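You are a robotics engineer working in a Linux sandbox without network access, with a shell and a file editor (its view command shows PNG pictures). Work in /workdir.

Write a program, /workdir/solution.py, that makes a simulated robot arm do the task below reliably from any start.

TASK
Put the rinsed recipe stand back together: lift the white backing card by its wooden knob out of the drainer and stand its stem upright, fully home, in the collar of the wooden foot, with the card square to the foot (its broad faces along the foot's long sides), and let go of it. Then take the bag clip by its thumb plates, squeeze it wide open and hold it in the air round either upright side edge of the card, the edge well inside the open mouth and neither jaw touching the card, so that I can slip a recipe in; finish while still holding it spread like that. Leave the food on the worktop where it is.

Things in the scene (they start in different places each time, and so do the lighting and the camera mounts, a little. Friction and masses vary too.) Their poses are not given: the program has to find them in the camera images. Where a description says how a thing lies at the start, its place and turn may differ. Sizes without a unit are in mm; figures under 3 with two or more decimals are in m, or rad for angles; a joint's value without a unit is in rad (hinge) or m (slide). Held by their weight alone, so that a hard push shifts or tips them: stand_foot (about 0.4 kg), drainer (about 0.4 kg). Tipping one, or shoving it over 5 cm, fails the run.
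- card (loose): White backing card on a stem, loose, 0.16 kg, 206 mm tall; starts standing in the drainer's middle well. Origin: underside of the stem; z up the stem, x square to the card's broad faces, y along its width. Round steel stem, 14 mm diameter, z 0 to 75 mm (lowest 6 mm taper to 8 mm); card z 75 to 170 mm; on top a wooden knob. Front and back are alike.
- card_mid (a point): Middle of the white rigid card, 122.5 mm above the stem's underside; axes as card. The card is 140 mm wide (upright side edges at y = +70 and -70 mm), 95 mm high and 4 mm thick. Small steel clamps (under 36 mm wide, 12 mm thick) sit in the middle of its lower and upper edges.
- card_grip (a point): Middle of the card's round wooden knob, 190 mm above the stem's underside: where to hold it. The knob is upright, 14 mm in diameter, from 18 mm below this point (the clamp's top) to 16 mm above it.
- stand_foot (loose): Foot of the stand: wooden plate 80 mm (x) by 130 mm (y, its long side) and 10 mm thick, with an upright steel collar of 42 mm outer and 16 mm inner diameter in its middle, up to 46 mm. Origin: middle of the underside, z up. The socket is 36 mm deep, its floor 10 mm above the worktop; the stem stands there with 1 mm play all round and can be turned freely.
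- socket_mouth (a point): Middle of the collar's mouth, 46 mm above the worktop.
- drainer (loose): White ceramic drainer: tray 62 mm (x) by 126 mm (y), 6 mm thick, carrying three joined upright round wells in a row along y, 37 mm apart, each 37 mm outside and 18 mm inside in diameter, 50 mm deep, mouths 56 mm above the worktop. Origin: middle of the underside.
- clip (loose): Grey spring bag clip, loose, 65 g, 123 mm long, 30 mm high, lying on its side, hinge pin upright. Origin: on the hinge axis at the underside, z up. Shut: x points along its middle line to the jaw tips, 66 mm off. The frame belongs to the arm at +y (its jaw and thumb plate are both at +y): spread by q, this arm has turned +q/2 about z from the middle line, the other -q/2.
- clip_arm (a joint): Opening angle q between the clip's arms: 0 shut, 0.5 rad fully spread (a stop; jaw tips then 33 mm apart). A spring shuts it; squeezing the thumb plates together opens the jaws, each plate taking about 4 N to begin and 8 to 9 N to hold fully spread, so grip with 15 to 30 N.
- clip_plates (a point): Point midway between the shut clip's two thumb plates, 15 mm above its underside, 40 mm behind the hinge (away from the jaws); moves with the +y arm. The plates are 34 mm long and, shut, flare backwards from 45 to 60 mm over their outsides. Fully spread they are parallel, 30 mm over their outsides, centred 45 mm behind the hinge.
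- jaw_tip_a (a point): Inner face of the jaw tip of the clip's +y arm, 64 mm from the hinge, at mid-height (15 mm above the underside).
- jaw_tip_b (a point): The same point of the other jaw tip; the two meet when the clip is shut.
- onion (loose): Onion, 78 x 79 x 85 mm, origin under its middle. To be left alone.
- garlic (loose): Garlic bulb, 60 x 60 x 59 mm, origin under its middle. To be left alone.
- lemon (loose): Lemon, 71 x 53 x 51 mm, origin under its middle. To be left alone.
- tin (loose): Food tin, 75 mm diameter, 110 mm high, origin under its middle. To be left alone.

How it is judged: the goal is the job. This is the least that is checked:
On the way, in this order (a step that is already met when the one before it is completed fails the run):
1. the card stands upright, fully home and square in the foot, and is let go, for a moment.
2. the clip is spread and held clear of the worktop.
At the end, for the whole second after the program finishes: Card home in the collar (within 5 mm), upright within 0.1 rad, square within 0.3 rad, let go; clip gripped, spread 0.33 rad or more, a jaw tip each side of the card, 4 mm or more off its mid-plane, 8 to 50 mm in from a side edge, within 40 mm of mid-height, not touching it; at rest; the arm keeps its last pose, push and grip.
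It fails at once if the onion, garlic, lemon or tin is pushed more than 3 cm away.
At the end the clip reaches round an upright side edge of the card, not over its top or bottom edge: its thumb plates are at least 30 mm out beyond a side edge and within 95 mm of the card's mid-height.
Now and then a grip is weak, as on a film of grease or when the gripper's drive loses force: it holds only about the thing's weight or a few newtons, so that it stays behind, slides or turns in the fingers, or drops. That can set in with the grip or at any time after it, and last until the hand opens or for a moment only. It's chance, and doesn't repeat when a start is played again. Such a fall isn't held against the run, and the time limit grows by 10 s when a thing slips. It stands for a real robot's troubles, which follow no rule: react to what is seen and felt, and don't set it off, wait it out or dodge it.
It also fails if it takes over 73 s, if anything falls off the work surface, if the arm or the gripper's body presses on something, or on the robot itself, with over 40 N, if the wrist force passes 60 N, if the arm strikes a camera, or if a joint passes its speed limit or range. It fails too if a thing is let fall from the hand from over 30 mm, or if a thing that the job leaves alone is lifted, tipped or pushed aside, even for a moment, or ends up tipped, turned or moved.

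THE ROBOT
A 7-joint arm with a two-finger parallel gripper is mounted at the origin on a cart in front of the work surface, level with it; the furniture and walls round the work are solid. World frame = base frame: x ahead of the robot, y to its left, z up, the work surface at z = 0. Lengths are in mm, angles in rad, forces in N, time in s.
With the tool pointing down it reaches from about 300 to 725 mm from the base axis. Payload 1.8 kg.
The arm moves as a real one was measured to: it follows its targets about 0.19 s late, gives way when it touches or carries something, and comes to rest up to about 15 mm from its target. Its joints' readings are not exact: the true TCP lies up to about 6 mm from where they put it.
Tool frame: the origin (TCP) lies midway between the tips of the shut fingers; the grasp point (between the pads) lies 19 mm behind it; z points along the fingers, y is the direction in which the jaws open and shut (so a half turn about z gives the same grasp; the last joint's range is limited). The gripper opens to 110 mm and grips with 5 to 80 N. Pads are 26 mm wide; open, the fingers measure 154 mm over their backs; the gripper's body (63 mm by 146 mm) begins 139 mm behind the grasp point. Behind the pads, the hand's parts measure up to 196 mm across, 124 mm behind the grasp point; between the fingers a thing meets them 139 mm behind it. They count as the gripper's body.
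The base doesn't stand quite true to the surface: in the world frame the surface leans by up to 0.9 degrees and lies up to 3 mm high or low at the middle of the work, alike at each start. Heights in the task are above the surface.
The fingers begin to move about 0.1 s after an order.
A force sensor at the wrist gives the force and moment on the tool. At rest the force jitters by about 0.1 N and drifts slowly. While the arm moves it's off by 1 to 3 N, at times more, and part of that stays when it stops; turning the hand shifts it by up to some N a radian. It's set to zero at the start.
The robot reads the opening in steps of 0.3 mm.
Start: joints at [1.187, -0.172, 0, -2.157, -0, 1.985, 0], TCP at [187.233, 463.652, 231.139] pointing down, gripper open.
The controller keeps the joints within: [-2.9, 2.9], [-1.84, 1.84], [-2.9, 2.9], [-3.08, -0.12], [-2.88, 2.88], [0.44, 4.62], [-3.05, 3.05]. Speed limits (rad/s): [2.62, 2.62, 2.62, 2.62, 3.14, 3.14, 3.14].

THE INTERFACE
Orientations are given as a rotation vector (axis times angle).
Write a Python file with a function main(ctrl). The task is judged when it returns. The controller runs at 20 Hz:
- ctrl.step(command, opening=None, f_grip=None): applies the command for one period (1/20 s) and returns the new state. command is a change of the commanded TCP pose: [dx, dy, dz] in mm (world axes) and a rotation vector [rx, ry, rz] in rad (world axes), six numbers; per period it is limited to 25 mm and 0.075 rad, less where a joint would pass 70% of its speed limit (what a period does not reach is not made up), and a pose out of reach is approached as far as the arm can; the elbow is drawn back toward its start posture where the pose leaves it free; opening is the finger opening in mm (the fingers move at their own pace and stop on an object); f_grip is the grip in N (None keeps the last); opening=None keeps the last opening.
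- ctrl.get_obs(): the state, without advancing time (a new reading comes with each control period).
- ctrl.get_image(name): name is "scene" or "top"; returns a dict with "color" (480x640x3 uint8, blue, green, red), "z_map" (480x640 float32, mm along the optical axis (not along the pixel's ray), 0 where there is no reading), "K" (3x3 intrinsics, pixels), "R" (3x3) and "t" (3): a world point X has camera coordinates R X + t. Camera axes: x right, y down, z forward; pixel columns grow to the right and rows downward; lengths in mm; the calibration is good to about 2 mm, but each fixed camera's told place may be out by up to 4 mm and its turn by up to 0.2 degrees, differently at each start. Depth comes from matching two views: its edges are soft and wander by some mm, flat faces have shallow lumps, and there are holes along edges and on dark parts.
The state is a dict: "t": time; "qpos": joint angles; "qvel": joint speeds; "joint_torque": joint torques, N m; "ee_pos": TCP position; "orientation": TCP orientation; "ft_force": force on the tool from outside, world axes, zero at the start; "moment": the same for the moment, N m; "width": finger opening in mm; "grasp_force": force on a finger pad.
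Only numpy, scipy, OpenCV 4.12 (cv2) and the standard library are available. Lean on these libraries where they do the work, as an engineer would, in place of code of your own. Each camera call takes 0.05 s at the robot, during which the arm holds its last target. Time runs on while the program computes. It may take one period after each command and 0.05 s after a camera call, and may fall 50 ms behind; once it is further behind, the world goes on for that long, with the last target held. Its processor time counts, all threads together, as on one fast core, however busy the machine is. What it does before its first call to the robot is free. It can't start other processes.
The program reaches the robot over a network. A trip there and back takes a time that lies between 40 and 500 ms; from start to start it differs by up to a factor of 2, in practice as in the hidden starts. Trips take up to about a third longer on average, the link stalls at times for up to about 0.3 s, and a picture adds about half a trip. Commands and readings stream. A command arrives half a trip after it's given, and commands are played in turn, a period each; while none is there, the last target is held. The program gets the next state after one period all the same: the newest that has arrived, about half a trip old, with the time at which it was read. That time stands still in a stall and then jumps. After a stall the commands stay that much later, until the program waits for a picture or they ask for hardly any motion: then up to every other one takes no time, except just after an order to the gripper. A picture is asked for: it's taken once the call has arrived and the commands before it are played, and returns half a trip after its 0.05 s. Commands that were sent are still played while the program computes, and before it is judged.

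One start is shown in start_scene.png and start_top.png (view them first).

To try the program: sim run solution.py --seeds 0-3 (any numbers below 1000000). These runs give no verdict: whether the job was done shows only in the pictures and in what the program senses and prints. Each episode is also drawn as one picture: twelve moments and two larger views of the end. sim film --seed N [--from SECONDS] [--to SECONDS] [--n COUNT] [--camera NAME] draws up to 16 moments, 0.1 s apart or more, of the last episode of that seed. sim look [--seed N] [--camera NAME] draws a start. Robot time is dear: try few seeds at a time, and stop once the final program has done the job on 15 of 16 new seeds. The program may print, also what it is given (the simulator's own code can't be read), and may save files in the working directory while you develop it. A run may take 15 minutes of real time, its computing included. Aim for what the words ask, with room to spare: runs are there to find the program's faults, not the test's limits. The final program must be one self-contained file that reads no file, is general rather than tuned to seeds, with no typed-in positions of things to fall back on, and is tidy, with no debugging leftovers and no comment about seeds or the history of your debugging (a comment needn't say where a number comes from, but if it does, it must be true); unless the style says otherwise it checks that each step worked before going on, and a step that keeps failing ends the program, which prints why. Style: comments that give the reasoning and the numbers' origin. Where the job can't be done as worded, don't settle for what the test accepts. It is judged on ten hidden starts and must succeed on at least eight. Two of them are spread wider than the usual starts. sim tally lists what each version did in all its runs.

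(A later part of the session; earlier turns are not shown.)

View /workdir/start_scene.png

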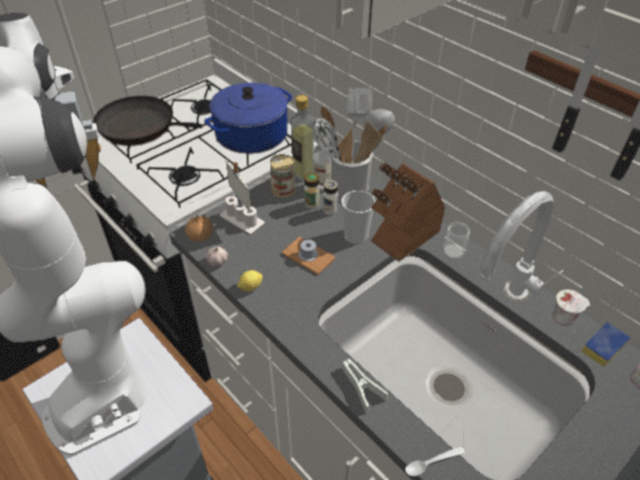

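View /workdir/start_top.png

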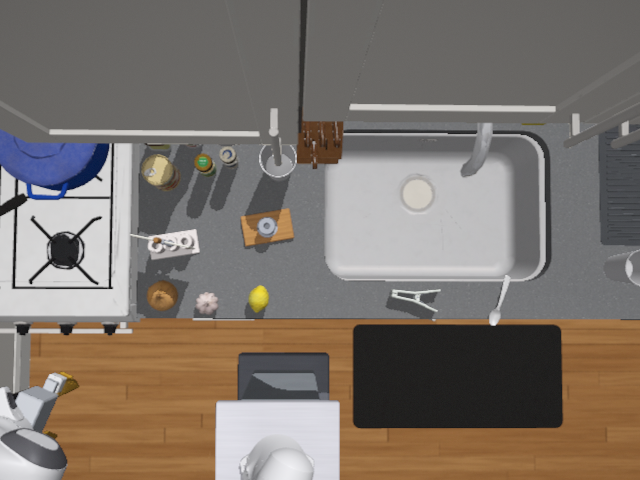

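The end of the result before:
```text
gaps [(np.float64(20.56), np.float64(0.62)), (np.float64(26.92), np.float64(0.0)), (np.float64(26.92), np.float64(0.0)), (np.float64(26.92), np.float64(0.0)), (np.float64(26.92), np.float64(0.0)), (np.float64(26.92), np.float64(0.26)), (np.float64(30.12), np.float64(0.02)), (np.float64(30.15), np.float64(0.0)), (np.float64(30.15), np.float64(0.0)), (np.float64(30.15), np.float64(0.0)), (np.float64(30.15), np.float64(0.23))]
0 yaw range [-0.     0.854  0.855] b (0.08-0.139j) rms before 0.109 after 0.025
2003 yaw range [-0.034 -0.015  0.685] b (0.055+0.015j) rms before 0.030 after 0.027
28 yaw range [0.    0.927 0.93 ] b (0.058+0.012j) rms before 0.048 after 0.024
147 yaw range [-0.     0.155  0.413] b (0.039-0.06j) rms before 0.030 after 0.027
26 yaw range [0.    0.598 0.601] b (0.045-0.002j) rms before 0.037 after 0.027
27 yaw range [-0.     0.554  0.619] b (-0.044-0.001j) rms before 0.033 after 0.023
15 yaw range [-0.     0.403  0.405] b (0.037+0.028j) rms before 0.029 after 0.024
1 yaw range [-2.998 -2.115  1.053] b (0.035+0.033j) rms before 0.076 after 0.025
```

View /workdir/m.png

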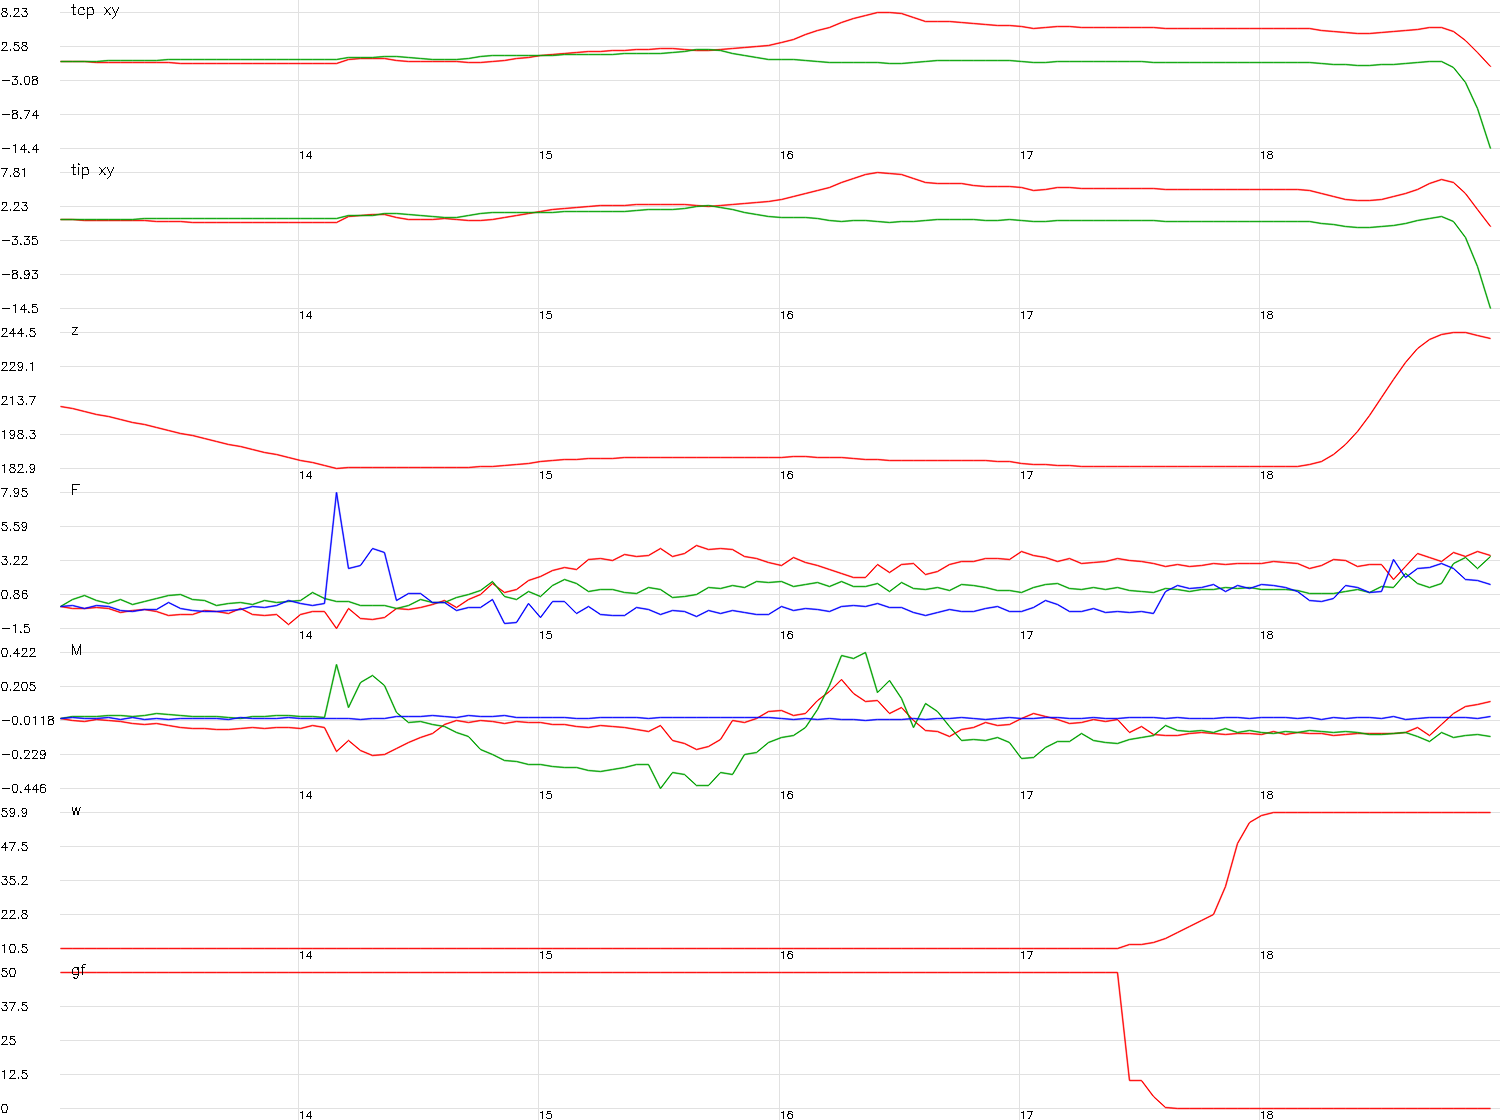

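```bash
cd /workdir && md5sum solution.py && wc -l solution.py && sim run solution.py --seeds 3000-3007 2>&1 | sed 's/(forces smoothed.*limit)//' | grep -v 'printed:'
```

```bash
cd /workdir && cat solution.py | head -520
```

```bash
cd /workdir && cat solution.py | tail -n +521
```

```text
81f36e473d0e52ad51b5456ba72c555c  solution.py
966 solution.py
seed 3000: ran (43.87 s, 0.88 s of it while the program computed)
  peaks : {'wrist_N': 7.72, 'joint_speed': 0.35}
      7.2 s  the grip on the card is weak: it slid under a light push
     19.1 s  card lifted
     27.2 s  stem in the socket at try 1, its tip 10.1 mm up
     30.5 s  card stands in the foot, 0.02 rad off square, leaning 0.01 rad
     38.0 s  clip spread, fingers 28.0 mm apart
     42.5 s  clip held round the card's edge, fingers 28.0 mm apart, hand 0.3 mm off its aim
seed 3001: ran (32.07 s, 0.71 s of it while the program computed)
  peaks : {'wrist_N': 7.76, 'joint_speed': 0.42}
      8.1 s  card lifted
     16.4 s  stem in the socket at try 1, its tip 9.8 mm up
     19.5 s  card stands in the foot, 0.01 rad off square, leaning 0.01 rad
     27.2 s  clip spread, fingers 28.0 mm apart
     30.7 s  clip held round the card's edge, fingers 28.0 mm apart, hand 1.0 mm off its aim
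seed 3002: ran (33.73 s, 0.6 s of it while the program computed)
  peaks : {'wrist_N': 10.13, 'joint_speed': 0.32}
      8.4 s  card lifted
     16.8 s  stem in the socket at try 1, its tip 9.8 mm up
     20.1 s  card stands in the foot, 0.00 rad off square, leaning 0.00 rad
     27.7 s  clip spread, fingers 28.0 mm apart
     32.4 s  clip held round the card's edge, fingers 28.0 mm apart, hand 0.7 mm off its aim
seed 3003: ran (34.12 s, 0.66 s of it while the program computed)
  peaks : {'wrist_N': 9.0, 'joint_speed': 0.4}
      8.2 s  card lifted
     17.1 s  stem in the socket at try 1, its tip 11.7 mm up
     20.5 s  card stands in the foot, 0.00 rad off square, leaning 0.01 rad
     28.0 s  clip spread, fingers 28.0 mm apart
     32.8 s  clip held round the card's edge, fingers 28.0 mm apart, hand 2.2 mm off its aim
seed 3004: ran (64.03 s, 0.85 s of it while the program computed)
  peaks : {'wrist_N': 10.35, 'joint_speed': 0.38}
      9.1 s  card lifted
     18.6 s  stem in the socket at try 1, its tip 9.9 mm up
     22.2 s  card stands in the foot, 0.13 rad off square, leaning 0.04 rad
     36.4 s  card stands in the foot, 0.14 rad off square, leaning 0.01 rad
     50.2 s  card stands in the foot, 0.00 rad off square, leaning 0.01 rad
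     57.9 s  clip spread, fingers 28.0 mm apart
     62.6 s  clip held round the card's edge, fingers 28.0 mm apart, hand 1.2 mm off its aim
seed 3005: ran (32.7 s, 0.63 s of it while the program computed)
  peaks : {'wrist_N': 9.57, 'joint_speed': 0.41}
      8.1 s  card lifted
     16.1 s  stem in the socket at try 1, its tip 9.4 mm up
     19.1 s  card stands in the foot, 0.01 rad off square, leaning 0.00 rad
     26.8 s  clip spread, fingers 28.0 mm apart
     31.4 s  clip held round the card's edge, fingers 28.0 mm apart, hand 1.0 mm off its aim
seed 3006: ran (32.5 s, 0.6 s of it while the program computed)
  peaks : {'wrist_N': 11.88, 'joint_speed': 0.43}
      8.0 s  card lifted
     16.2 s  stem in the socket at try 1, its tip 10.6 mm up
     19.4 s  card stands in the foot, 0.01 rad off square, leaning 0.01 rad
     27.1 s  clip spread, fingers 28.0 mm apart
     31.2 s  clip held round the card's edge, fingers 28.0 mm apart, hand 1.3 mm off its aim
seed 3007: ran (34.03 s, 0.71 s of it while the program computed)
  peaks : {'wrist_N': 8.26, 'joint_speed': 0.37}
      8.7 s  card lifted
     18.1 s  stem in the socket at try 1, its tip 10.2 mm up
     21.2 s  card stands in the foot, 0.01 rad off square, leaning 0.01 rad
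     28.8 s  clip spread, fingers 27.7 mm apart
     32.7 s  clip held round the card's edge, fingers 27.7 mm apart, hand 0.9 mm off its aim
seed 3000 drawn, picture: /workdir/pics/film_137_3000.png
seed 3001 drawn, picture: /workdir/pics/film_137_3001.png
seed 3002 drawn, picture: /workdir/pics/film_137_3002.png
seed 3003 drawn, picture: /workdir/pics/film_137_3003.png
seed 3004 drawn, picture: /workdir/pics/film_137_3004.png
seed 3005 drawn, picture: /workdir/pics/film_137_3005.png
seed 3006 drawn, picture: /workdir/pics/film_137_3006.png
seed 3007 drawn, picture: /workdir/pics/film_137_3007.png
8 run
```

```text
"""Stand the recipe card in its foot, then hold the spread bag clip round one side edge of it.

Cameras and joint readings together are good to about 10 mm, but the stem finds the socket only
from 4 mm off (16 mm bore, 8 mm tip). So the drainer serves as a gauge: the hand centres itself by
feel on the card standing in the well, which gives the offset between camera and arm, and then
moves by the distance from well to socket seen in one and the same picture. The offset felt in the
socket in turn places the clip round the card.

Lengths are in mm, angles in rad, forces in N. A "place" is an (x, y) on the worktop, a "pose" of
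a thing is (x, y, yaw), and a "height" is measured square to the worktop.
"""
from collections import deque

import cv2
import numpy as np
from scipy.ndimage import map_coordinates
from scipy.optimize import minimize
from scipy.spatial.transform import Rotation

DT = 0.05
UP = np.array([0.0, 0.0, 1.0])

# Sizes and weights from the task description.
WELL_FLOOR, WELL_MOUTH, WELL_PITCH = 6.0, 56.0, 37.0
SOCKET_FLOOR, SOCKET_MOUTH = 10.0, 46.0
CARD_MID, CARD_TOP, CARD_HALF_WIDTH = 122.5, 170.0, 70.0
KNOB_BOTTOM, KNOB_MID, KNOB_TOP = 172.0, 190.0, 206.0
CLIP_HEIGHT, CLIP_JAW = 30.0, 64.0
CARD_WEIGHT, CLIP_WEIGHT = 1.57, 0.64

# Things are looked for in this box (x0, x1, y0, y1): the arm's reach ahead of its cart.
REACH = (280, 780, -620, 620)


class Failed(Exception):
    """The job cannot go on; the message says why."""


class Retry(Exception):
    """A step went wrong in a way that a fresh look and a fresh grip may put right."""


class Dropped(Retry):
    """The fingers have closed on nothing."""


def turn(xy, angle):
    c, s = np.cos(angle), np.sin(angle)
    return np.asarray(xy, float) @ np.array([[c, s], [-s, c]])


def wrap(angle, period=2 * np.pi):
    return (angle + period / 2) % period - period / 2


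def bearing(xy):
    return np.arctan2(xy[1], xy[0])


def distance(a, b):
    return np.linalg.norm(np.asarray(a)[..., :2] - np.asarray(b)[..., :2], axis=-1)


def line(a, b, step=2.0):
    return np.linspace(a, b, int(distance(a, b) / step) + 1)


def rectangle(half_x, half_y):
    corners = [(half_x, half_y), (-half_x, half_y), (-half_x, -half_y), (half_x, -half_y)]
    return np.vstack([line(corners[i - 1], corners[i])[1:] for i in range(4)])


def circle(radius, count):
    angles = np.arange(count) * 2 * np.pi / count
    return radius * np.c_[np.cos(angles), np.sin(angles)]


def mirrored(*lines):
    points = np.vstack(lines)
    return np.vstack([points, points * [1, -1]])


def around(xy, half):
    return xy[0] - half, xy[0] + half, xy[1] - half, xy[1] + half


# ------------------------------------------------------------------------------------ seeing
# Depth has lumps of several mm, so it only sorts high from low. Places come from outlines in the
# colour picture, laid at the heights that the things are known to have.

class Worktop:
    """The worktop's plane, z = a x + b y + c."""

    def __init__(self, abc):
        self.abc = np.asarray(abc, float)
        normal = np.r_[-self.abc[:2], 1.0]
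        self.normal = normal / np.linalg.norm(normal)

    @classmethod
    def fit(cls, points, grey):
        level = (np.abs(points[:, 2]) < 20) & (points[:, 0] > 300) & (np.abs(points[:, 1]) < 900)
        # The hob is nearly level with the worktop and would tilt the fit; its shade tells it apart.
        usual = np.median(grey[level & (np.hypot(points[:, 0], points[:, 1]) < 700)])
        p = points[level & (np.abs(grey - usual) < 0.15 * usual)].astype(float)
        rows = np.c_[p[:, :2], np.ones(len(p))]
        keep = np.ones(len(p), bool)
        for _ in range(6):
            abc = np.linalg.lstsq(rows[keep], p[keep, 2], rcond=None)[0]
            miss = rows @ abc - p[:, 2]
            keep = np.abs(miss) < 2 * miss[keep].std() + 1
        return cls(abc)

    def z(self, p):
        return p[..., 0] * self.abc[0] + p[..., 1] * self.abc[1] + self.abc[2]

    def height(self, p):
        return p[..., 2] - self.z(p)

    def point(self, place, height):
        place = np.asarray(place, float)
        return np.concatenate([place, self.z(place)[..., None]], -1) + height * self.normal

    def place(self, point):
        return (point - self.height(point) * self.normal)[:2]

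    def pointing_down(self, yaw):
        """The tool square to the worktop, its x axis at `yaw`."""
        return Rotation.from_rotvec(np.cross(UP, self.normal)) * Rotation.from_euler("xz", [np.pi, yaw])


class View:
    """One picture, with the worktop as this camera sees it, so that its height error cancels."""

    def __init__(self, image, worktop=None):
        self.K, self.R, self.t = image["K"], image["R"], image["t"]
        self.eye = -self.R.T @ self.t
        blue, green, red = cv2.split(image["color"].astype(np.float32))
        self.grey = (blue + green + red) / 3
        self.warm = red - blue
        self.wood = self.warm / (3 * self.grey + 30)      # a ratio, so shadows hardly change it
        self.depth = np.where(image["z_map"] > 0, image["z_map"], np.nan)
        v, u = np.indices(self.depth.shape, np.float32)
        rays = np.dstack([u, v, np.ones_like(u)]) @ (np.linalg.inv(self.K).T @ self.R).astype(np.float32)
        self.cloud = rays * self.depth[..., None] + self.eye.astype(np.float32)
        self.worktop = worktop or Worktop.fit(self.cloud[::2, ::2].reshape(-1, 3), self.grey[::2, ::2].ravel())
        self.height = self.worktop.height(self.cloud)

    def place(self, pixel, height):
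        ray = self.R.T @ np.linalg.solve(self.K, [pixel[0], pixel[1], 1.0])
        along = (height - self.worktop.height(self.eye)) / (ray[2] - self.worktop.abc[:2] @ ray[:2])
        return self.worktop.place(self.eye + along * ray)

    def at(self, image, points, order=1):
        p = (points @ self.R.T + self.t) @ self.K.T
        return map_coordinates(image, [p[..., 1] / p[..., 2], p[..., 0] / p[..., 2]], order=order)

    def sample(self, image, places, height):
        return self.at(image, self.worktop.point(places, height))

    def contrast(self, image, on, off, height, pose):
        """Mean of `image` on a thing's points `on`, less its mean on the points `off` beside them."""
        values = self.sample(image, turn(np.vstack([on, off]), pose[2]) + pose[:2], height)
        return values[:len(on)].mean() - values[len(on):].mean()

    def search(self, image, on, off, height, period, box, cell):
        """The pose of highest contrast within `box`, to a cell and 0.1 rad, and that contrast."""
        xs, ys = np.arange(box[0], box[1], cell), np.arange(box[2], box[3], cell)
        plan = self.sample(image, np.dstack(np.meshgrid(xs, ys, indexing="ij")), height)
        n = int(np.linalg.norm(np.vstack([on, off]), axis=1).max() / cell) + 2
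        best = (-np.inf,)
        for yaw in np.arange(0, period, 0.1):
            kernel = np.zeros((2 * n + 1, 2 * n + 1), np.float32)
            for points, weight in ((on, 1 / len(on)), (off, -1 / len(off))):
                np.add.at(kernel, tuple(np.rint(turn(points, yaw) / cell).astype(int).T + n), weight)
            _, score, _, (j, i) = cv2.minMaxLoc(cv2.filter2D(plan, -1, kernel))
            best = max(best, (score, xs[i], ys[j], yaw))
        return np.array(best[1:]), best[0]

    def refine(self, image, on, off, height, pose):
        scale = np.array([1, 1, 1 / 60])                  # a turn counts by what it moves 60 mm out
        result = minimize(lambda d: -self.contrast(image, on, off, height, pose + d * scale),
                          np.zeros(3), method="Nelder-Mead",
                          options=dict(initial_simplex=np.vstack([np.zeros(3), 2 * np.eye(3)]),
                                       xatol=0.05, fatol=np.inf))
        return pose + result.x * scale

    def low(self, image):
        """`image` without the floor, the sink's bottom and tall things."""
        return np.where(np.abs(self.height - 20) > 50, 0, image).astype(np.float32)

    def raised(self):
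        """1 where something stands higher than the drainer; thin tall things often show as holes."""
        return cv2.dilate((~(self.height < WELL_MOUTH + 20)).astype(np.float32), np.ones((3, 3), np.uint8))

    def thin_bright(self):
        disc = cv2.getStructuringElement(cv2.MORPH_ELLIPSE, (9, 9))
        return np.clip(cv2.morphologyEx(self.grey, cv2.MORPH_TOPHAT, disc) / 50, 0, 1)


def fit_foot(view, pose):
    """Fit the edges of the 80 x 130 wooden plate, from 2 mm inside to 2 mm outside."""
    return view.refine(np.clip(view.wood, 0, 0.4), rectangle(38, 63), rectangle(42, 67), 6, pose)


def find_foot(view, box=REACH):
    """A wooden rectangle with a steel middle, which rules out the onion and the lemon."""
    pose, score = view.search(view.low(np.clip(view.wood / 0.2, 0, 1)),
                              np.vstack([rectangle(35, 60), rectangle(30, 52)]),
                              np.vstack([rectangle(45, 70), circle(12, 120)]), 10, np.pi, box, 3.0)
    return fit_foot(view, pose) if score > 0.45 else None


def find_wells(view, near):
    """The three wells' places, from the outline of the white 62 x 126 tray."""
    pose, _ = view.search(view.grey, rectangle(27, 59), rectangle(35, 67), WELL_FLOOR, np.pi, around(near, 110), 2.0)
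    pose = view.refine(view.grey, rectangle(29, 61), rectangle(33, 65), WELL_FLOOR, pose)
    return pose[:2] + turn([(0, -WELL_PITCH), (0, 0), (0, WELL_PITCH)], pose[2])


# The shut clip's top edges (jaws, thumb plates, hinge) as measured in the top view, and the gaps beside them.
CLIP_ON = mirrored(line((64, 6.5), (0, 10.5)), line((0, 10.5), (-55, 27)), line((0, 0), (0, 8)))
CLIP_OFF = mirrored(line((64, 14), (0, 18)), line((0, 18), (-53, 34)), line((-14, 6), (-57, 19)),
                    line((45, 0), (12, 0)), line((72, 0), (72, 8)))


def find_clip(view):
    """Pose of the hinge, the yaw toward the jaw tips."""
    thin = view.low(view.thin_bright())
    pose, _ = view.search(thin, CLIP_ON, CLIP_OFF, CLIP_HEIGHT, 2 * np.pi, REACH, 3.0)
    pose = view.refine(view.grey, CLIP_ON, CLIP_OFF, CLIP_HEIGHT, pose)
    return pose if view.contrast(thin, CLIP_ON, CLIP_OFF, CLIP_HEIGHT, pose) > 0.5 else None


# The card's top edge either side of its clamp, and the strips beside it and beyond its ends.
CARD_ON = np.vstack([line((20, 0), (68, 0)), line((-20, 0), (-68, 0))])
CARD_OFF = np.vstack([CARD_ON + (0, 5.5), CARD_ON - (0, 5.5),
                      line((73, 0), (81, 0), 0.8), line((-73, 0), (-81, 0), 0.8)])


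def find_card_in_drainer(view):
    """Pose of the knob, the yaw along the card's width: a small, high, wooden spot on a bright line."""
    top = WELL_FLOOR + CARD_TOP
    near_top = cv2.dilate((np.abs(view.height - top) < 50).astype(np.uint8), np.ones((9, 9), np.uint8))
    raised = view.raised()
    yaws = np.arange(0, np.pi, 0.015)
    edges = np.stack([turn(CARD_ON, yaw) for yaw in yaws])
    across = np.c_[-np.sin(yaws), np.cos(yaws)][:, None]
    count, labels, stats, centres = cv2.connectedComponentsWithStats((view.wood > 0.12).astype(np.uint8))
    best, best_score = None, 18.0                         # grey levels; the edge stands out by about 40 to 90
    for i in range(1, count):
        if not (12 <= stats[i, cv2.CC_STAT_AREA] <= 90 and near_top[int(centres[i, 1]), int(centres[i, 0])]):
            continue
        spot = cv2.dilate((labels == i).astype(np.uint8), np.ones((3, 3), np.uint8))
        m = cv2.moments(spot * np.clip(view.warm - 15, 0, None))
        # The lit top of the knob outweighs its side, so the spot lies just below the top.
        knob = view.place((m["m10"] / m["m00"], m["m01"] / m["m00"]), WELL_FLOOR + KNOB_TOP - 3)
        if knob[0] < REACH[0] or np.linalg.norm(knob) > REACH[1]:
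            continue
        profile = np.stack([view.sample(view.grey, knob + edges + d * across, top).mean(1) for d in range(-8, 9)])
        ridge = (profile[5:-5] - (profile[:-10] + profile[10:]) / 2).max(0)
        score = ridge * view.sample(raised, knob + edges, top).mean(1)
        if score.max() > best_score:
            best, best_score = np.r_[knob, yaws[score.argmax()]], score.max()
    return best


def find_card_in_foot(view, foot):
    """Pose of the middle of the card's top edge; the knob does not show against the wooden foot."""
    top = SOCKET_FLOOR + CARD_TOP
    thin = view.thin_bright() * view.raised()
    pose, _ = view.search(thin, CARD_ON, CARD_OFF, top, np.pi, around(foot, 100), 2.0)
    pose = view.refine(view.grey, CARD_ON, CARD_OFF, top, pose)
    # 1 mm of play over 30 mm of straight stem lets the top edge lean 12 mm at most.
    if view.contrast(thin, CARD_ON, CARD_OFF, top, pose) > 0.35 and distance(pose, foot) < 18:
        return pose
    return None


def find_cupboard(view):
    """(front x, underside z) of what hangs over the work at the wrist's height, handles included."""
    p = view.cloud.reshape(-1, 3)
    p = p[(p[:, 2] > 560) & (p[:, 2] < 730) & (p[:, 0] > 450) & (p[:, 0] < 800) & (np.abs(p[:, 1]) < 380)]
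    if len(p) < 200:
        return None
    front = np.partition(p[:, 0], 30)[30]                 # the 30 nearest points may be strays
    return front, np.percentile(p[p[:, 0] < front + 45, 2], 2)


def stem_offset(view, foot, tip_height, card_yaw):
    """How far the hanging stem is from the socket's axis, to 5 or 10 mm; zero if it does not show."""
    stem = (distance(view.cloud, foot) < 45) & (view.height > tip_height + 18) & (view.height < tip_height + 58)
    if stem.sum() < 15:
        return np.zeros(2)
    away = (foot[:2] - view.eye[:2]) / distance(foot, view.eye)
    # Soft depth edges pull so thin a rod toward its background, by 4 mm on average in trials.
    offset = np.median(view.cloud[stem][:, :2], axis=0) - foot[:2] - 4 * away
    if abs(wrap(card_yaw - bearing(away), np.pi)) < 0.2:  # edge-on, the card's near half spoils the range
        offset -= (offset @ away) * away
    return offset


def share_seen_through(view, points):
    """The share of `points` at which the camera sees only things well behind them."""
    nearest = cv2.erode(np.nan_to_num(view.depth, nan=1e4), np.ones((5, 5), np.uint8))
    return np.mean(view.at(nearest, points, order=0) - (points @ view.R.T + view.t)[:, 2] > 35)


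# ------------------------------------------------------------------------------------ moving

# Link table (a, d, alpha); with it the joint readings give the reported TCP.
LINKS = [(0, 333, 0), (0, 0, -np.pi / 2), (0, 316, np.pi / 2), (82.5, 0, np.pi / 2),
         (-82.5, 384, -np.pi / 2), (0, 0, np.pi / 2), (88, 0, np.pi / 2)]
FLANGE, TCP = 107.0, 348.3              # from the last link's origin
WRIST_TOP, WRIST_RADIUS = 426.0, 44.0   # the wrist's cap above the TCP, from the top camera's depth

# The arm is a spring on each joint (N m/rad) plus one at the flange (N m/mm^2, N m/rad), with dry
# friction (N m) that leaves the tool up to 10 mm off; the figures were identified from logged joint
# torques and motion. Joints 1 and 3 get only about half their friction: they are mostly sliding
# anyway, as the elbow is drawn back, and the full amount would make the hand sway.
JOINT_STIFFNESS = np.array([40, 30, 50, 25, 35, 25, 10.0])
FLANGE_STIFFNESS = np.array([400e-6] * 3 + [15.0] * 3)
FRICTION = np.array([0.35, 0.95, 0.35, 0.8, 0.85, 0.76, 0.36])
TORQUE_BIAS = np.array([0, -0.2, 0, 0.12, 0, -0.28, 0.08])
LAG = 5                                 # periods from a command to its reading: 0.19 s plus a network trip


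def jacobians(q):
    """The Jacobians of the TCP and of the flange."""
    frame, origins, axes = np.eye(4), [], []
    for (a, d, alpha), angle in zip(LINKS, q):
        ca, sa, c, s = np.cos(alpha), np.sin(alpha), np.cos(angle), np.sin(angle)
        frame = frame @ np.array([[c, -s, 0, a], [s * ca, c * ca, -sa, -sa * d],
                                  [s * sa, c * sa, ca, ca * d], [0, 0, 0, 1]])
        origins.append(frame[:3, 3])
        axes.append(frame[:3, 2])
    origins, axes = np.array(origins), np.array(axes)
    return [np.c_[np.cross(axes, origins[-1] + reach * axes[-1] - origins), axes].T for reach in (TCP, FLANGE)]


def between(a, b):
    """Shift and turn from the tool pose a to b, each a (position, Rotation)."""
    return np.r_[b[0] - a[0], (b[1] * a[1].inv()).as_rotvec()]


def shifted(pose, change):
    return pose[0] + change[:3], Rotation.from_rotvec(change[3:]) * pose[1]


class Arm:
    """Steers a working point, `lever` beyond the TCP along the fingers, with the tool pointing down."""

    def __init__(self, ctrl, worktop, cupboard):
        self.ctrl, self.worktop, self.cupboard = ctrl, worktop, cupboard
        self.state = ctrl.get_obs()
        self.lever = 0.0
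        self.goal = self.pose[0]
        self.yaw = bearing(self.pose[1].apply([1, 0, 0]))   # never wrapped, so it tracks the last joint
        self.commanded = self.pose
        self.path = deque([self.pose] * (LAG + 2), LAG + 2)
        self.integral = np.zeros(7)
        self.wrenches = deque([np.zeros(6)], 8)
        self.zero = np.zeros(6)
        self.load = 0.0                 # weight in the hand
        self.watch = None               # called after each period; raises if the grip is lost
        self.grip_order = {}
        self.stalled = self.late = False

    @property
    def pose(self):
        return np.array(self.state["ee_pos"]), Rotation.from_rotvec(self.state["orientation"])

    @property
    def point(self):
        position, rotation = self.pose
        return position + rotation.apply([0, 0, self.lever])

    @property
    def place(self):
        return self.worktop.place(self.point)

    @property
    def height(self):
        return self.worktop.height(self.point)

    @property
    def width(self):
        return self.state["width"]

    def set_lever(self, lever):
        self.goal = self.goal + self.path[-1][1].apply([0, 0, lever - self.lever])
        self.lever = lever

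    def tare(self):
        self.zero = self.zero + self.wrench(4)

    def wrench(self, periods=2):
        return np.mean(list(self.wrenches)[-periods:], axis=0) - self.zero

    def side_force(self):
        """Level force at the working point. Over this long lever the moment is far quieter than the force."""
        moment = self.wrench()[3:]
        return np.array([-moment[1], moment[0], 0]) * 1000 / (TCP - FLANGE + self.lever)

    def grip(self, opening, force):
        self.grip_order = dict(opening=opening, f_grip=force)

    def picture(self, name):
        image = self.ctrl.get_image(name)
        self.state = self.ctrl.get_obs()
        self.late = False
        return image

    def tool_goal(self):
        """The TCP pose for the goal. Far back and high up, the tool leans to keep the wrist off the cupboard."""
        rotation = self.worktop.pointing_down(self.yaw)
        if self.cupboard:
            front, underside = self.cupboard
            tall = self.lever + WRIST_TOP
            share = np.clip((self.goal[2] + tall - (underside - 38)) / 40, 0, 1)
            lean = share * share * (3 - 2 * share) * max(0, self.goal[0] + WRIST_RADIUS + 15 - front) / tall
            rotation = Rotation.from_rotvec([0, -lean, 0]) * rotation
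        return self.goal - rotation.apply([0, 0, self.lever]), rotation

    def step(self, shift=0.0, twist=0.0, friction=FRICTION):
        """Move the goal for one period, and command it plus the spring stretch that overcomes friction."""
        self.goal, self.yaw = self.goal + shift, self.yaw + twist
        self.path.append(self.tool_goal())
        jac, flange = jacobians(self.state["qpos"])
        inverse = np.linalg.pinv(jac)
        # The gains were tuned on a model of the arm, for lags of 2 to 6 periods and friction off by up to 20%.
        speed_error = between(self.path[0], self.path[1]) / DT - jac @ self.state["qvel"]
        error = inverse @ (between(self.pose, self.path[1]) + 0.14 * speed_error) * (not self.stalled)
        speed = inverse @ between(self.path[-2], self.path[-1]) / DT
        self.integral = np.clip(self.integral + 0.4 * DT * np.clip(error, -0.004, 0.004), -0.01, 0.01)
        torque = friction * np.clip((0.2 * speed + error) / 0.003, -1, 1) + TORQUE_BIAS + jac[2] * self.load / 1000
        stiffness = np.diag(JOINT_STIFFNESS) + flange.T @ (FLANGE_STIFFNESS[:, None] * flange)
        target = shifted(self.path[-1], jac @ (np.linalg.solve(stiffness, torque) + self.integral))
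        # Stay within the controller's limits per period, since it would drop the excess unreported.
        change = between(self.commanded, target)
        change /= max(1, np.linalg.norm(change[:3]) / 24, np.linalg.norm(change[3:]) / 0.072,
                      np.abs(inverse @ change).max() / 0.08)
        self.commanded = shifted(self.commanded, change)
        before = self.state["t"]
        self.state = self.ctrl.step(change, **self.grip_order)
        self.grip_order = {}
        self.late |= self.stalled and self.state["t"] == before
        self.stalled = self.state["t"] == before
        self.wrenches.append(np.r_[self.state["ft_force"], self.state["moment"]])
        # Turning the hand shifts the reading by up to about 9 N; 25 N is a collision, and well short of harm.
        if np.linalg.norm(self.wrench()[:3] + self.zero[:3]) > 25:
            raise Failed("the hand ran into something")
        if self.watch:
            self.watch()

    def give(self, ignore):
        """One period's shift along a side force above `ignore`: 14 mm/s per N, 9 mm/s at most."""
        force = self.side_force()
        size = np.linalg.norm(force)
        return force / (size + 1e-9) * np.clip(14 * (size - ignore), 0, 9) * DT * (not self.stalled)

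    def follow(self, path, length, yaw, speed, ignore=np.inf):
        """Run smoothly along path(0..1) at a mean `speed`, accelerating at under 1 m/s^2."""
        twist = yaw - self.yaw
        # The last joint makes up the hand's turn and the arm's swing. Its peak, 1.5 times its mean,
        # is kept to 1.4 rad/s, well below the speed at which the controller cuts commands short.
        swing = np.diff([bearing(self.goal + path(u) - path(0)) for u in np.linspace(0, 1, 21)]) * 20
        wrist = max(np.abs(swing).max(), np.abs(swing - twist).max())
        n = int(max(length / speed, abs(twist) / 0.9, 1.5 * wrist / 1.4,
                    np.sqrt(length / 160), np.sqrt(abs(twist)), 0.2) / DT)
        u = np.arange(n + 1) / n
        u = u * u * (3 - 2 * u)
        for a, b in zip(u[:-1], u[1:]):
            self.step(path(b) - path(a) + self.give(ignore), (b - a) * twist)

    def move(self, place=None, height=None, yaw=None, speed=280.0, ignore=np.inf):
        """Go straight to a place, height and yaw; what is not named is kept."""
        change = self.worktop.point(self.worktop.place(self.goal) if place is None else place,
                                    self.worktop.height(self.goal) if height is None else height) - self.goal
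        self.follow(lambda u: u * change, np.linalg.norm(change), self.yaw if yaw is None else yaw, speed, ignore)

    def hold(self, seconds, ignore=np.inf):
        for _ in range(round(seconds / DT)):
            self.step(self.give(ignore))

    def settle(self, tolerance, longest=1.2):
        """Wait until the working point has stayed at its goal for three periods."""
        if self.late:
            self.picture("top")         # commands stay late after a stall until a picture is waited for
        for _ in range(3):
            good = 0
            for _ in range(round(longest / DT)):
                self.step()
                good = good + 1 if np.linalg.norm(self.point - self.goal) < tolerance else 0
                if good == 3:
                    return
            if np.linalg.norm(self.point - self.goal) < 7:
                return
            # Friction does not explain so much: the controller has cut a command short, so send the rest.
            self.commanded = shifted(self.commanded, between(self.path[-1], self.pose))
        raise Failed("the hand cannot reach its goal")

    def stop_pressing(self):
        self.goal = np.r_[self.goal[:2], self.point[2]]
        self.path.extend([self.tool_goal()] * (LAG + 2))

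    def lower(self, lowest, speed, give_below=-np.inf, firm=5.0):
        """Go down until something pushes back; return the height at which it began to, or None.

        A firm stop soon passes `firm`. A thing sliding up in a weak grip pushes back with only about
        twice its weight, but keeps doing so, which the stem's taper finding the bore does not.
        """
        began, periods = None, 0
        while self.worktop.height(self.goal) > lowest - 15:     # the soft arm needs 15 mm to build up the push
            self.step(-speed * DT * self.worktop.normal + self.give(0.25 if self.height < give_below else np.inf))
            push = self.wrench()[2]
            if push < 0.45 * firm:
                began, periods = None, 0
            elif not self.stalled:
                began, periods = self.height if began is None else began, periods + 1
            if (push > firm and periods >= 2) or periods >= 11:
```

```text
                break
            if began is None and self.height < lowest:
                break
        self.stop_pressing()
        return began

    def work_fingers(self, opening, force, speed, ignore=np.inf):
        """Open or shut at `speed`; left to themselves the fingers strike at about 400 mm/s."""
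        for width in np.linspace(self.width, opening, int(abs(opening - self.width) / speed / DT) + 2)[1:]:
            self.grip(width, force)
            self.step(self.give(ignore))

    def rest(self):
        """Take the friction push off, which leaves each joint stuck fast where it is."""
        for _ in range(4):
            self.step(friction=0.0)


# ------------------------------------------------------------------------------------ the job

TRAVEL_HEIGHT = SOCKET_FLOOR + KNOB_TOP + 22    # the empty fingers clear the knob
LOOKOUT = (270.0, -370.0)                       # beside the cart, where the arm hides none of the work
WRIST_RANGE = 2.75                              # of the last joint, which stops at 3.05
CARD_GRIP, CLIP_GRIP = 50.0, 25.0
PLATES_SHUT, PLATES_SPREAD = 40.0, 45.0         # the thumb plates' middle, behind the hinge
JAW_REACH = PLATES_SPREAD + CLIP_JAW * np.cos(0.25)     # from the pads to the spread jaw tips
CLIP_LEVEL = SOCKET_FLOOR + CARD_MID - CLIP_HEIGHT / 2  # the clip's underside; it passes over the food too
BITE = 29.0             # how far the tips reach in from the card's edge: the middle of 8 to 50
STANDOFF = CARD_HALF_WIDTH + JAW_REACH + 22     # this far from the stem the clip can swing clear of the card
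# The joint readings put the TCP about 4 mm further from the base than the cameras do (mean of trials).
STRETCH = 1.007


class Job:
    def __init__(self, ctrl):
        self.top, self.scene = View(ctrl.get_image("top")), View(ctrl.get_image("scene"))
        self.foot = find_foot(self.top)
        if self.foot is None:
            raise Failed("the foot is not to be seen")
        self.clip = self.clip_home = find_clip(self.top)
        if self.clip is None:
            raise Failed("the clip is not to be seen")
        # Each camera's told place is off by its own few mm, so their mean is the best first guess.
        self.scene_shift = (fit_foot(self.scene, self.foot) - self.foot) * [1, 1, 0]
        # The arm's coordinates less the top camera's; the touches in the well and the socket refine it.
        self.offset = np.clip(self.scene_shift[:2] / 2, -5, 5)
        worktop = Worktop((self.top.worktop.abc + self.scene.worktop.abc) / 2)
        level = worktop.z(self.foot)
        self.worktop = Worktop(worktop.abc + [0, 0, np.clip(level, -4, 4) - level])    # said to be near z = 0
        self.arm = Arm(ctrl, self.worktop, find_cupboard(self.scene))
        self.card = None                # pose of the card's top edge, once it stands in the foot
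        self.flip = 0.0                 # clip's yaw less the tool's: 0 or pi
        self.clip_down = 0.0            # tool height at which the held clip lies on the worktop
        self.weak_periods = 0

    def say(self, text):
        print(f"{self.arm.state['t']:5.1f} s  {text}")

    def aim(self, place):
        """The arm's coordinates for a place in the top picture."""
        return np.asarray(place)[:2] * STRETCH + self.offset

    def learn_offset(self, seen, felt):
        """The stem's place as seen and as felt. They compare only across the pads, which centre the knob."""
        across = turn([0, 1], self.arm.yaw)
        self.offset = self.offset + across * ((felt - self.aim(seen)) @ across)

    def wrist_yaw(self, yaw, place, period):
        """`yaw`, give or take whole periods, nearest the present one within the last joint's range."""
        choices = yaw + period * np.arange(-4, 5)
        strain = np.maximum(np.abs(choices - bearing(place)) - WRIST_RANGE, 0)
        return choices[np.argmin(100 * strain + np.abs(choices - self.arm.yaw))]

    def test_grip(self, name):
        """Press the gripped thing onto what it stands on: a weak grip slides now, where nothing can fall."""
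        arm = self.arm
        place, height = self.worktop.place(arm.goal), arm.height
        arm.tare()
        for _ in range(16):
            arm.step(-1.2 * self.worktop.normal)
            slid = height - arm.height
            if arm.wrench()[2] > 5.5 or slid > 3:         # with the lag the push reaches about 8 N
                break
        arm.stop_pressing()
        if slid > 3:
            raise Retry(f"the grip on the {name} is weak: it slid under a light push")
        arm.move(place)

    def let_go(self, free, opening):
        """Open slowly as far as `free`, so as not to flick the thing, then on to `opening`."""
        arm = self.arm
        arm.watch, arm.load = None, 0.0
        arm.work_fingers(free, 10, 45)
        arm.grip(opening, 20)
        arm.hold(0.3)
        arm.set_lever(0.0)

    def look(self):
        """Take the empty hand out of the way and see where everything is now."""
        arm = self.arm
        arm.move(height=TRAVEL_HEIGHT, speed=200)
        yaw = bearing(LOOKOUT) + np.clip(arm.yaw - bearing(LOOKOUT), -WRIST_RANGE, WRIST_RANGE)
        arm.move(LOOKOUT, yaw=yaw, speed=350)
        self.top = View(arm.picture("top"), self.top.worktop)
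        self.scene = View(arm.picture("scene"), self.scene.worktop)
        self.foot = find_foot(self.top, around(self.foot, 130))
        if self.foot is None:
            raise Failed("the foot is hidden or knocked over")
        self.card = find_card_in_foot(self.top, self.foot)

    def out_of_square(self, yaw):
        return wrap(self.foot[2] + np.pi / 2 - yaw, np.pi)

    # ---- the card

    def grip_card(self, knob, hole, floor):
        """Grip the card, which stands in `hole`, so that it ends upright and the hole is not pushed."""
        arm = self.arm
        arm.grip(60, 5)
        arm.move(self.aim(knob), TRAVEL_HEIGHT, self.wrist_yaw(knob[2], knob, np.pi), speed=320)
        arm.settle(4)
        # The pads close across the card's faces, their tips level with the knob's lower end. There they
        # cover the whole knob, and too low they would still pass the clamp, which is thinner than it.
        arm.move(height=floor + KNOB_BOTTOM + 1, speed=80)
        arm.settle(1.2)
        arm.set_lever(arm.height - floor)                 # from now on steer the stem's tip
        arm.grip(44, 5)
        arm.hold(0.3)
        arm.tare()
        arm.work_fingers(8, 5, 40, ignore=0.12)
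        if distance(knob, hole) > 4:                      # it leans: right it while it can turn in the pads
            arm.move(arm.place + hole[:2] - knob[:2], ignore=0.12)
        # At 5 N the pads press the stem sideways with under 1 N, too little to slide the drainer.
        # The hand follows that force, and the grip is tightened only as it fades.
        for force in (5, 8, 14, 25, CARD_GRIP):
            arm.grip(0, force)
            arm.hold(0.2, ignore=0.12)
            for _ in range(25):
                if np.linalg.norm(arm.side_force()) < 0.3:
                    break
                arm.hold(DT, ignore=0.12)
        if not 5 < arm.width < 17:                        # the 14 mm knob reads about 10 in the soft pads
            raise Retry("the knob is not between the fingers")
        self.learn_offset(hole, arm.place)
        arm.watch = self.watch_card

    def watch_card(self):
        if self.arm.width < 4:
            raise Dropped("the card slid out of the fingers")

    def carrying_height(self, well):
        """Height for the stem's tip: 22 mm, most of what the knob can slide, over all that is on the way."""
        way = line(well, self.foot[:2], 10)
        standing = (self.top.height > WELL_MOUTH) & (self.top.height < 120)      # no food is taller; cupboards are
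        points = self.top.cloud[standing & (distance(self.top.cloud, well) > 90)]
        points = points[distance(points[:, None], way).min(1) < 20]
        tallest = np.percentile(self.worktop.height(points), 90) if len(points) > 40 else WELL_MOUTH
        return tallest + 22

    def insert_stem(self, socket):
        """Lower the stem into the socket expected at `socket`, trying round about if it meets the collar."""
        arm = self.arm
        hover = SOCKET_MOUTH + 8
        # The card may hang lower than it was gripped, so the whole way down is felt for.
        arm.hold(0.25)
        arm.tare()
        if arm.lower(hover + 9, 45, firm=6.0) is not None:
            arm.set_lever(arm.lever + arm.height - SOCKET_MOUTH)
        arm.move(height=hover)
        # Tries 6 mm apart leave no point more than 3.5 mm from one of them.
        grid = 6.0 * np.array([(i + j / 2, j * np.sqrt(3) / 2) for i in range(-7, 8) for j in range(-7, 8)])
        untried, guess, sightings, off_collar = socket + grid, socket, [], False
        for attempt in range(1, 17):
            tried = untried[distance(untried, guess).argmin()]
            arm.move(tried)
            arm.settle(1.3, 0.8)
            arm.tare()
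            began = arm.lower(SOCKET_FLOOR - 6, 24, give_below=SOCKET_MOUTH - 1)
            if began is not None and began > SOCKET_MOUTH - 6:
                untried = untried[distance(untried, tried) > 1]
                if abs(arm.height - SOCKET_MOUTH) > 3:    # it stands on the collar, so it has slid in the pads
                    arm.set_lever(arm.lever + arm.height - SOCKET_MOUTH)
            elif self.seat_card():
                self.say(f"stem in the socket at try {attempt}, its tip {arm.height:.1f} mm up")
                return
            else:
                off_collar = True
            arm.move(height=SOCKET_MOUTH + 6, speed=60)
            # If the card has swung in the fingers only the camera can tell. It is much coarser than
            # the gauge, so at first it only says on which side to try, and counts more as misses add up.
            if attempt <= 3 or off_collar:
                arm.hold(0.25)
                view = View(arm.picture("scene"), self.scene.worktop)
                sightings.append(arm.place - stem_offset(view, self.foot + self.scene_shift, arm.height, arm.yaw))
            trust = 1.0 if off_collar else 0.2 if attempt < 3 else 0.7
            guess = socket + trust * (np.mean(sightings, axis=0) - socket)
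        raise Failed("the stem does not find the socket")

    def seat_card(self):
        """Square the card and set it down mid-socket; False if the stem turns out not to be in the socket.

        The card is turned only now, as turning it in the air would swing a stem that is off the tool's
        axis. The plate beside the collar is as high as the socket's floor, so the stem feels for a wall
        on each side; it does so across the pads, which hold the card's lean by their shape that way.
        """
        arm = self.arm
        floor = arm.height
        # Off the floor, whose friction would feel like a wall.
        arm.move(height=floor + 4, yaw=arm.yaw + self.out_of_square(arm.yaw), ignore=0.4)
        arm.hold(0.3, ignore=0.4)
        place, across, walls = arm.place, np.r_[turn([0, 1], arm.yaw), 0], []
        for side in (across, -across):
            for _ in range(30):
                arm.step(0.9 * side)
                free = (arm.place - place) @ side[:2] > 10    # in the socket, play and soft pads allow about 6 mm
                if free or arm.side_force() @ side < -0.7:
                    break
            walls.append(arm.place)
            arm.move(place)
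            if free:
                return False
        middle = np.mean(walls, axis=0)
        self.learn_offset(self.foot, middle)
        # Without pressing: that bends the arm outward, and the card would be let go leaning.
        arm.move(middle)
        arm.move(height=floor + 0.5)
        arm.hold(0.5, ignore=0.4)
        return True

    def move_card_to_foot(self):
        arm = self.arm
        knob = find_card_in_drainer(self.top)
        if knob is None:
            raise Failed("the card stands neither in the drainer nor in the foot")
        wells = find_wells(self.top, knob)
        well = wells[distance(wells, knob).argmin()]
        if distance(well, knob) > 28:                     # 2 mm of play lets the knob lean about 20 mm
            raise Failed("the card does not stand in a well")
        height = self.carrying_height(well)
        self.grip_card(knob, well, WELL_FLOOR)
        socket = arm.place + (self.foot[:2] - well) * STRETCH
        self.test_grip("card")
        arm.load = CARD_WEIGHT
        arm.move(height=WELL_MOUTH - 8, speed=50, ignore=0.45)
        if arm.state["grasp_force"] < 0.3 * CARD_GRIP:    # the well is the last safe place to set it down
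            arm.lower(WELL_FLOOR, 50, give_below=WELL_MOUTH)
            raise Retry("the grip on the card has lost its force")
        self.say("card lifted")
        arm.move(height=height)
        arm.move(socket, speed=220)
        self.insert_stem(socket)

    def stand_card(self):
        for _ in range(4):
            try:
                if self.card is None:
                    self.move_card_to_foot()
                else:
                    knob = self.foot[:2] + (self.card - self.foot)[:2] * KNOB_MID / CARD_TOP
                    self.grip_card(np.r_[knob, self.card[2]], self.foot, SOCKET_FLOOR)
                    self.seat_card()
            except Retry as why:
                self.say(why)
            self.let_go(24, 60)
            self.look()
            if self.card is not None:
                askew = self.out_of_square(self.card[2])
                self.say(f"card stands in the foot, {abs(askew):.2f} rad off square, "
                         f"leaning {distance(self.card, self.foot) / CARD_TOP:.2f} rad")
                if abs(askew) < 0.12:
                    return
        raise Failed("the card would not stand square in the foot")

    # ---- the clip

    def clearance(self, place, yaw, height, opening, points):
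        """Room between `points` and the hand, a wedge of fingers under the 63 x 146 body."""
        points = points[distance(points, place) < 160]
        up = self.worktop.height(points) - height
        x, y = np.abs(turn(points[:, :2] - place, -yaw)).T
        body = up > 140
        gap = np.hypot(np.maximum(x - np.where(body, 32, 16), 0),
                       np.maximum(y - np.where(body, 73, opening / 2 + np.clip(10 + 0.35 * up, 0, 40)), 0))
        gap = np.sort(gap[(up > 0) & (up < 330)])
        return gap[12] if len(gap) > 12 else np.inf       # a dozen points may be strays

    def choose_edge(self, middle):
        """The clip's yaw at the end: toward the nearer side edge, unless the hand has no room there."""
        clutter = np.vstack([view.cloud[(view.height > CLIP_LEVEL) & (view.cloud[..., 0] > middle[0] + 45)]
                             for view in (self.top, self.scene)])        # what stands behind the card
        choices = []
        for yaw in (self.card[2], self.card[2] + np.pi):
            stations = middle - turn([(CARD_HALF_WIDTH + JAW_REACH - BITE, 0), (STANDOFF, 0)], yaw)
            room = min(self.clearance(station, yaw, CLIP_LEVEL, 30, clutter) for station in stations)
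            # The wedge is drawn large, so 10 mm is room enough; going beyond the 725 mm reach is a lack too.
            lack = max(0, 10 - room, np.linalg.norm(stations[1]) - 725)
            choices.append((lack, distance(stations[1], self.clip), yaw))
        return min(choices)[2]

    def plates(self, clip):
        return self.aim(clip[:2] + turn([-PLATES_SHUT, 0], clip[2]))

    def grip_clip(self):
        arm = self.arm
        grasp = self.plates(self.clip)
        yaw = self.wrist_yaw(self.clip[2], grasp, np.pi)
        self.flip = abs(wrap(self.clip[2] - yaw))
        others = self.top.cloud[(self.top.height > CLIP_HEIGHT + 5) & (distance(self.top.cloud, grasp) < 160)]
        others = others[distance(others[:, None], self.clip[:2] + turn(CLIP_ON, self.clip[2])).min(1) > 14]
        if self.clearance(grasp, yaw, 5, 84, others) < 2:
            raise Failed("the clip lies where the fingers have no room")
        arm.grip(84, CLIP_GRIP)                           # 12 mm to spare beside each flared plate
        arm.move(grasp, yaw=yaw)
        arm.move(height=CLIP_HEIGHT + 15)
        arm.settle(2)
        arm.tare()
        # The pads must cover the plates' height without resting on the worktop, so feel for it.
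        touched = arm.lower(-8, 30, firm=4.0)
        if touched is not None and arm.height > 16:
            raise Retry("a finger came down on something beside the thumb plates")
        self.clip_down = 5 + (0 if touched is None else arm.height)
        arm.move(grasp, self.clip_down)
        arm.settle(1.5, 0.6)
        arm.work_fingers(20, CLIP_GRIP, 70)
        arm.hold(0.3)
        if not 24 < arm.width < 33:                       # the spread plates, 30 mm, read 28 in the soft pads
            raise Retry(f"the clip is not spread (fingers {arm.width:.0f} mm apart)")
        arm.watch, self.weak_periods = self.watch_clip_spread, 0
        self.test_grip("clip")
        arm.load = CLIP_WEIGHT

    def watch_clip_held(self):
        if self.arm.width < 23:
            raise Dropped("the clip slid out of the fingers")

    def watch_clip_spread(self):
        self.watch_clip_held()
        # The plates need 9 N to stay spread; at 34 mm the clip is still open by about 0.4 rad.
        weak = self.arm.width > 34 or self.arm.state["grasp_force"] < 10
        self.weak_periods = self.weak_periods + 1 if weak else 0
        if self.weak_periods == 4:
            raise Retry("the grip no longer holds the clip spread")

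    def check_clip_level(self):
        """A clip that turns in the pads changes no reading but the depth: its jaws are gone from their place."""
        view = View(self.arm.picture("scene"), self.scene.worktop)
        jaws = np.array([(PLATES_SPREAD + 0.97 * d, side * (7 + 0.25 * d), z)
                         for d in range(26, 62, 5) for side in (-1, 1) for z in (-16, -10, -4)])
        position, rotation = self.arm.pose
        gone = share_seen_through(view, position + rotation.apply(jaws * [np.cos(self.flip), 1, 1]))
        if gone > 0.35:                                   # measured: under 0.2 if level, 0.7 if drooping 0.5 rad
            raise Retry(f"the clip has turned in the fingers ({gone:.0%} of its jaws out of place)")

    def circle_card(self, place, clip_yaw):
        """Take the clip to `place` round the robot's side of the card, keeping STANDOFF from its stem."""
        arm = self.arm
        centre, height = self.aim(self.foot), self.worktop.height(arm.goal)
        ends = np.array([self.worktop.place(arm.goal), place]) - centre
        radii, angles = np.linalg.norm(ends, axis=1), bearing(ends.T) % (2 * np.pi)
        power = 1 + abs(angles[1] - angles[0])            # a long way round hugs the card, not the robot's base

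        def path(u):
            radius = STANDOFF + (radii - STANDOFF) @ [(1 - u) ** power, u ** power]
            return self.worktop.point(centre + turn([radius, 0], np.interp(u, [0, 1], angles)), height)

        length = np.linalg.norm(np.diff([path(u) for u in np.linspace(0, 1, 21)], axis=0), axis=1).sum()
        arm.follow(path, length, self.wrist_yaw(clip_yaw - self.flip, place, 2 * np.pi), 240)

    def back_off_card(self, height=None):
        """Draw the hand straight away from the stem until the clip is clear of the card."""
        away = self.arm.place - self.aim(self.foot)
        if np.linalg.norm(away) < STANDOFF - 8:
            self.arm.move(self.aim(self.foot) + turn([STANDOFF, 0], bearing(away)), height, speed=100)

    def put_clip_back(self):
        """Lay a badly held clip where it first lay, known to be free; the worktop presses it level again."""
        arm = self.arm
        arm.watch = self.watch_clip_held
        home = self.plates(self.clip_home)
        if arm.height > 35 and distance(arm.place, home) > 15:
            self.back_off_card()
            arm.move(height=self.clip_down + CLIP_LEVEL)
            self.circle_card(home, self.clip_home[2])
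            arm.hold(0.3)
        arm.grip(20, 14)
        arm.tare()
        arm.lower(self.clip_down + 2, 55, firm=14.0)

    def present_clip(self):
        arm = self.arm
        middle = self.aim(self.foot[:2] + (self.card - self.foot)[:2] * CARD_MID / CARD_TOP)
        yaw = self.choose_edge(middle)
        self.grip_clip()
        self.say(f"clip spread, fingers {arm.width:.1f} mm apart")
        if distance(arm.place, self.aim(self.foot)) < STANDOFF - 8:      # it fell close by, maybe under the card
            arm.move(height=self.clip_down + 35)
            self.back_off_card(self.clip_down + WELL_MOUTH + 5)
        arm.move(height=self.clip_down + CLIP_LEVEL, speed=150)
        # Arrive roughly side-on to the scene camera: end-on, the jaws are too thin or behind the fingers.
        station = middle - turn([STANDOFF, 0], yaw)
        sight = bearing(station - self.scene.eye[:2])
        aside = wrap(yaw - sight)
        self.circle_card(station, sight + np.copysign(np.clip(abs(aside), 1.0, 2.0), aside))
        arm.hold(0.15)
        self.check_clip_level()
        arm.move(yaw=arm.yaw + wrap(yaw - self.flip - arm.yaw))
        arm.settle(2.5, 0.6)
        arm.move(middle - turn([CARD_HALF_WIDTH + JAW_REACH - BITE, 0], yaw), speed=60)
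        arm.settle(1.5, 0.8)
        arm.rest()
        # Here the arm mostly hides the jaws from both cameras, so the last check is by its own readings.
        miss = np.linalg.norm(arm.point - arm.goal)
        if miss > 6:
            raise Retry(f"the hand stopped {miss:.0f} mm from its place")
        self.say(f"clip held round the card's edge, fingers {arm.width:.1f} mm apart, hand {miss:.1f} mm off its aim")

    def hold_clip_round_card(self):
        for attempt in range(4):
            self.clip = find_clip(self.top)
            if self.clip is None and attempt == 0:
                self.clip = self.clip_home                # not yet touched, so the first picture holds
            if self.clip is None:
                raise Failed("the clip does not lie on its side on the worktop")
            try:
                return self.present_clip()
            except Retry as why:
                self.say(why)
                if self.arm.load and not isinstance(why, Dropped):
                    try:
                        self.put_clip_back()
                    except Dropped as why:
                        self.say(why)
            self.let_go(64, 84)
            self.look()
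            if self.card is None or abs(self.out_of_square(self.card[2])) > 0.2:
                self.stand_card()
        raise Failed("the clip could not be held round the card")


def main(ctrl):
    try:
        job = Job(ctrl)
        job.stand_card()
        job.hold_clip_round_card()
    except Failed as why:
        print("Stopped:", why)
```

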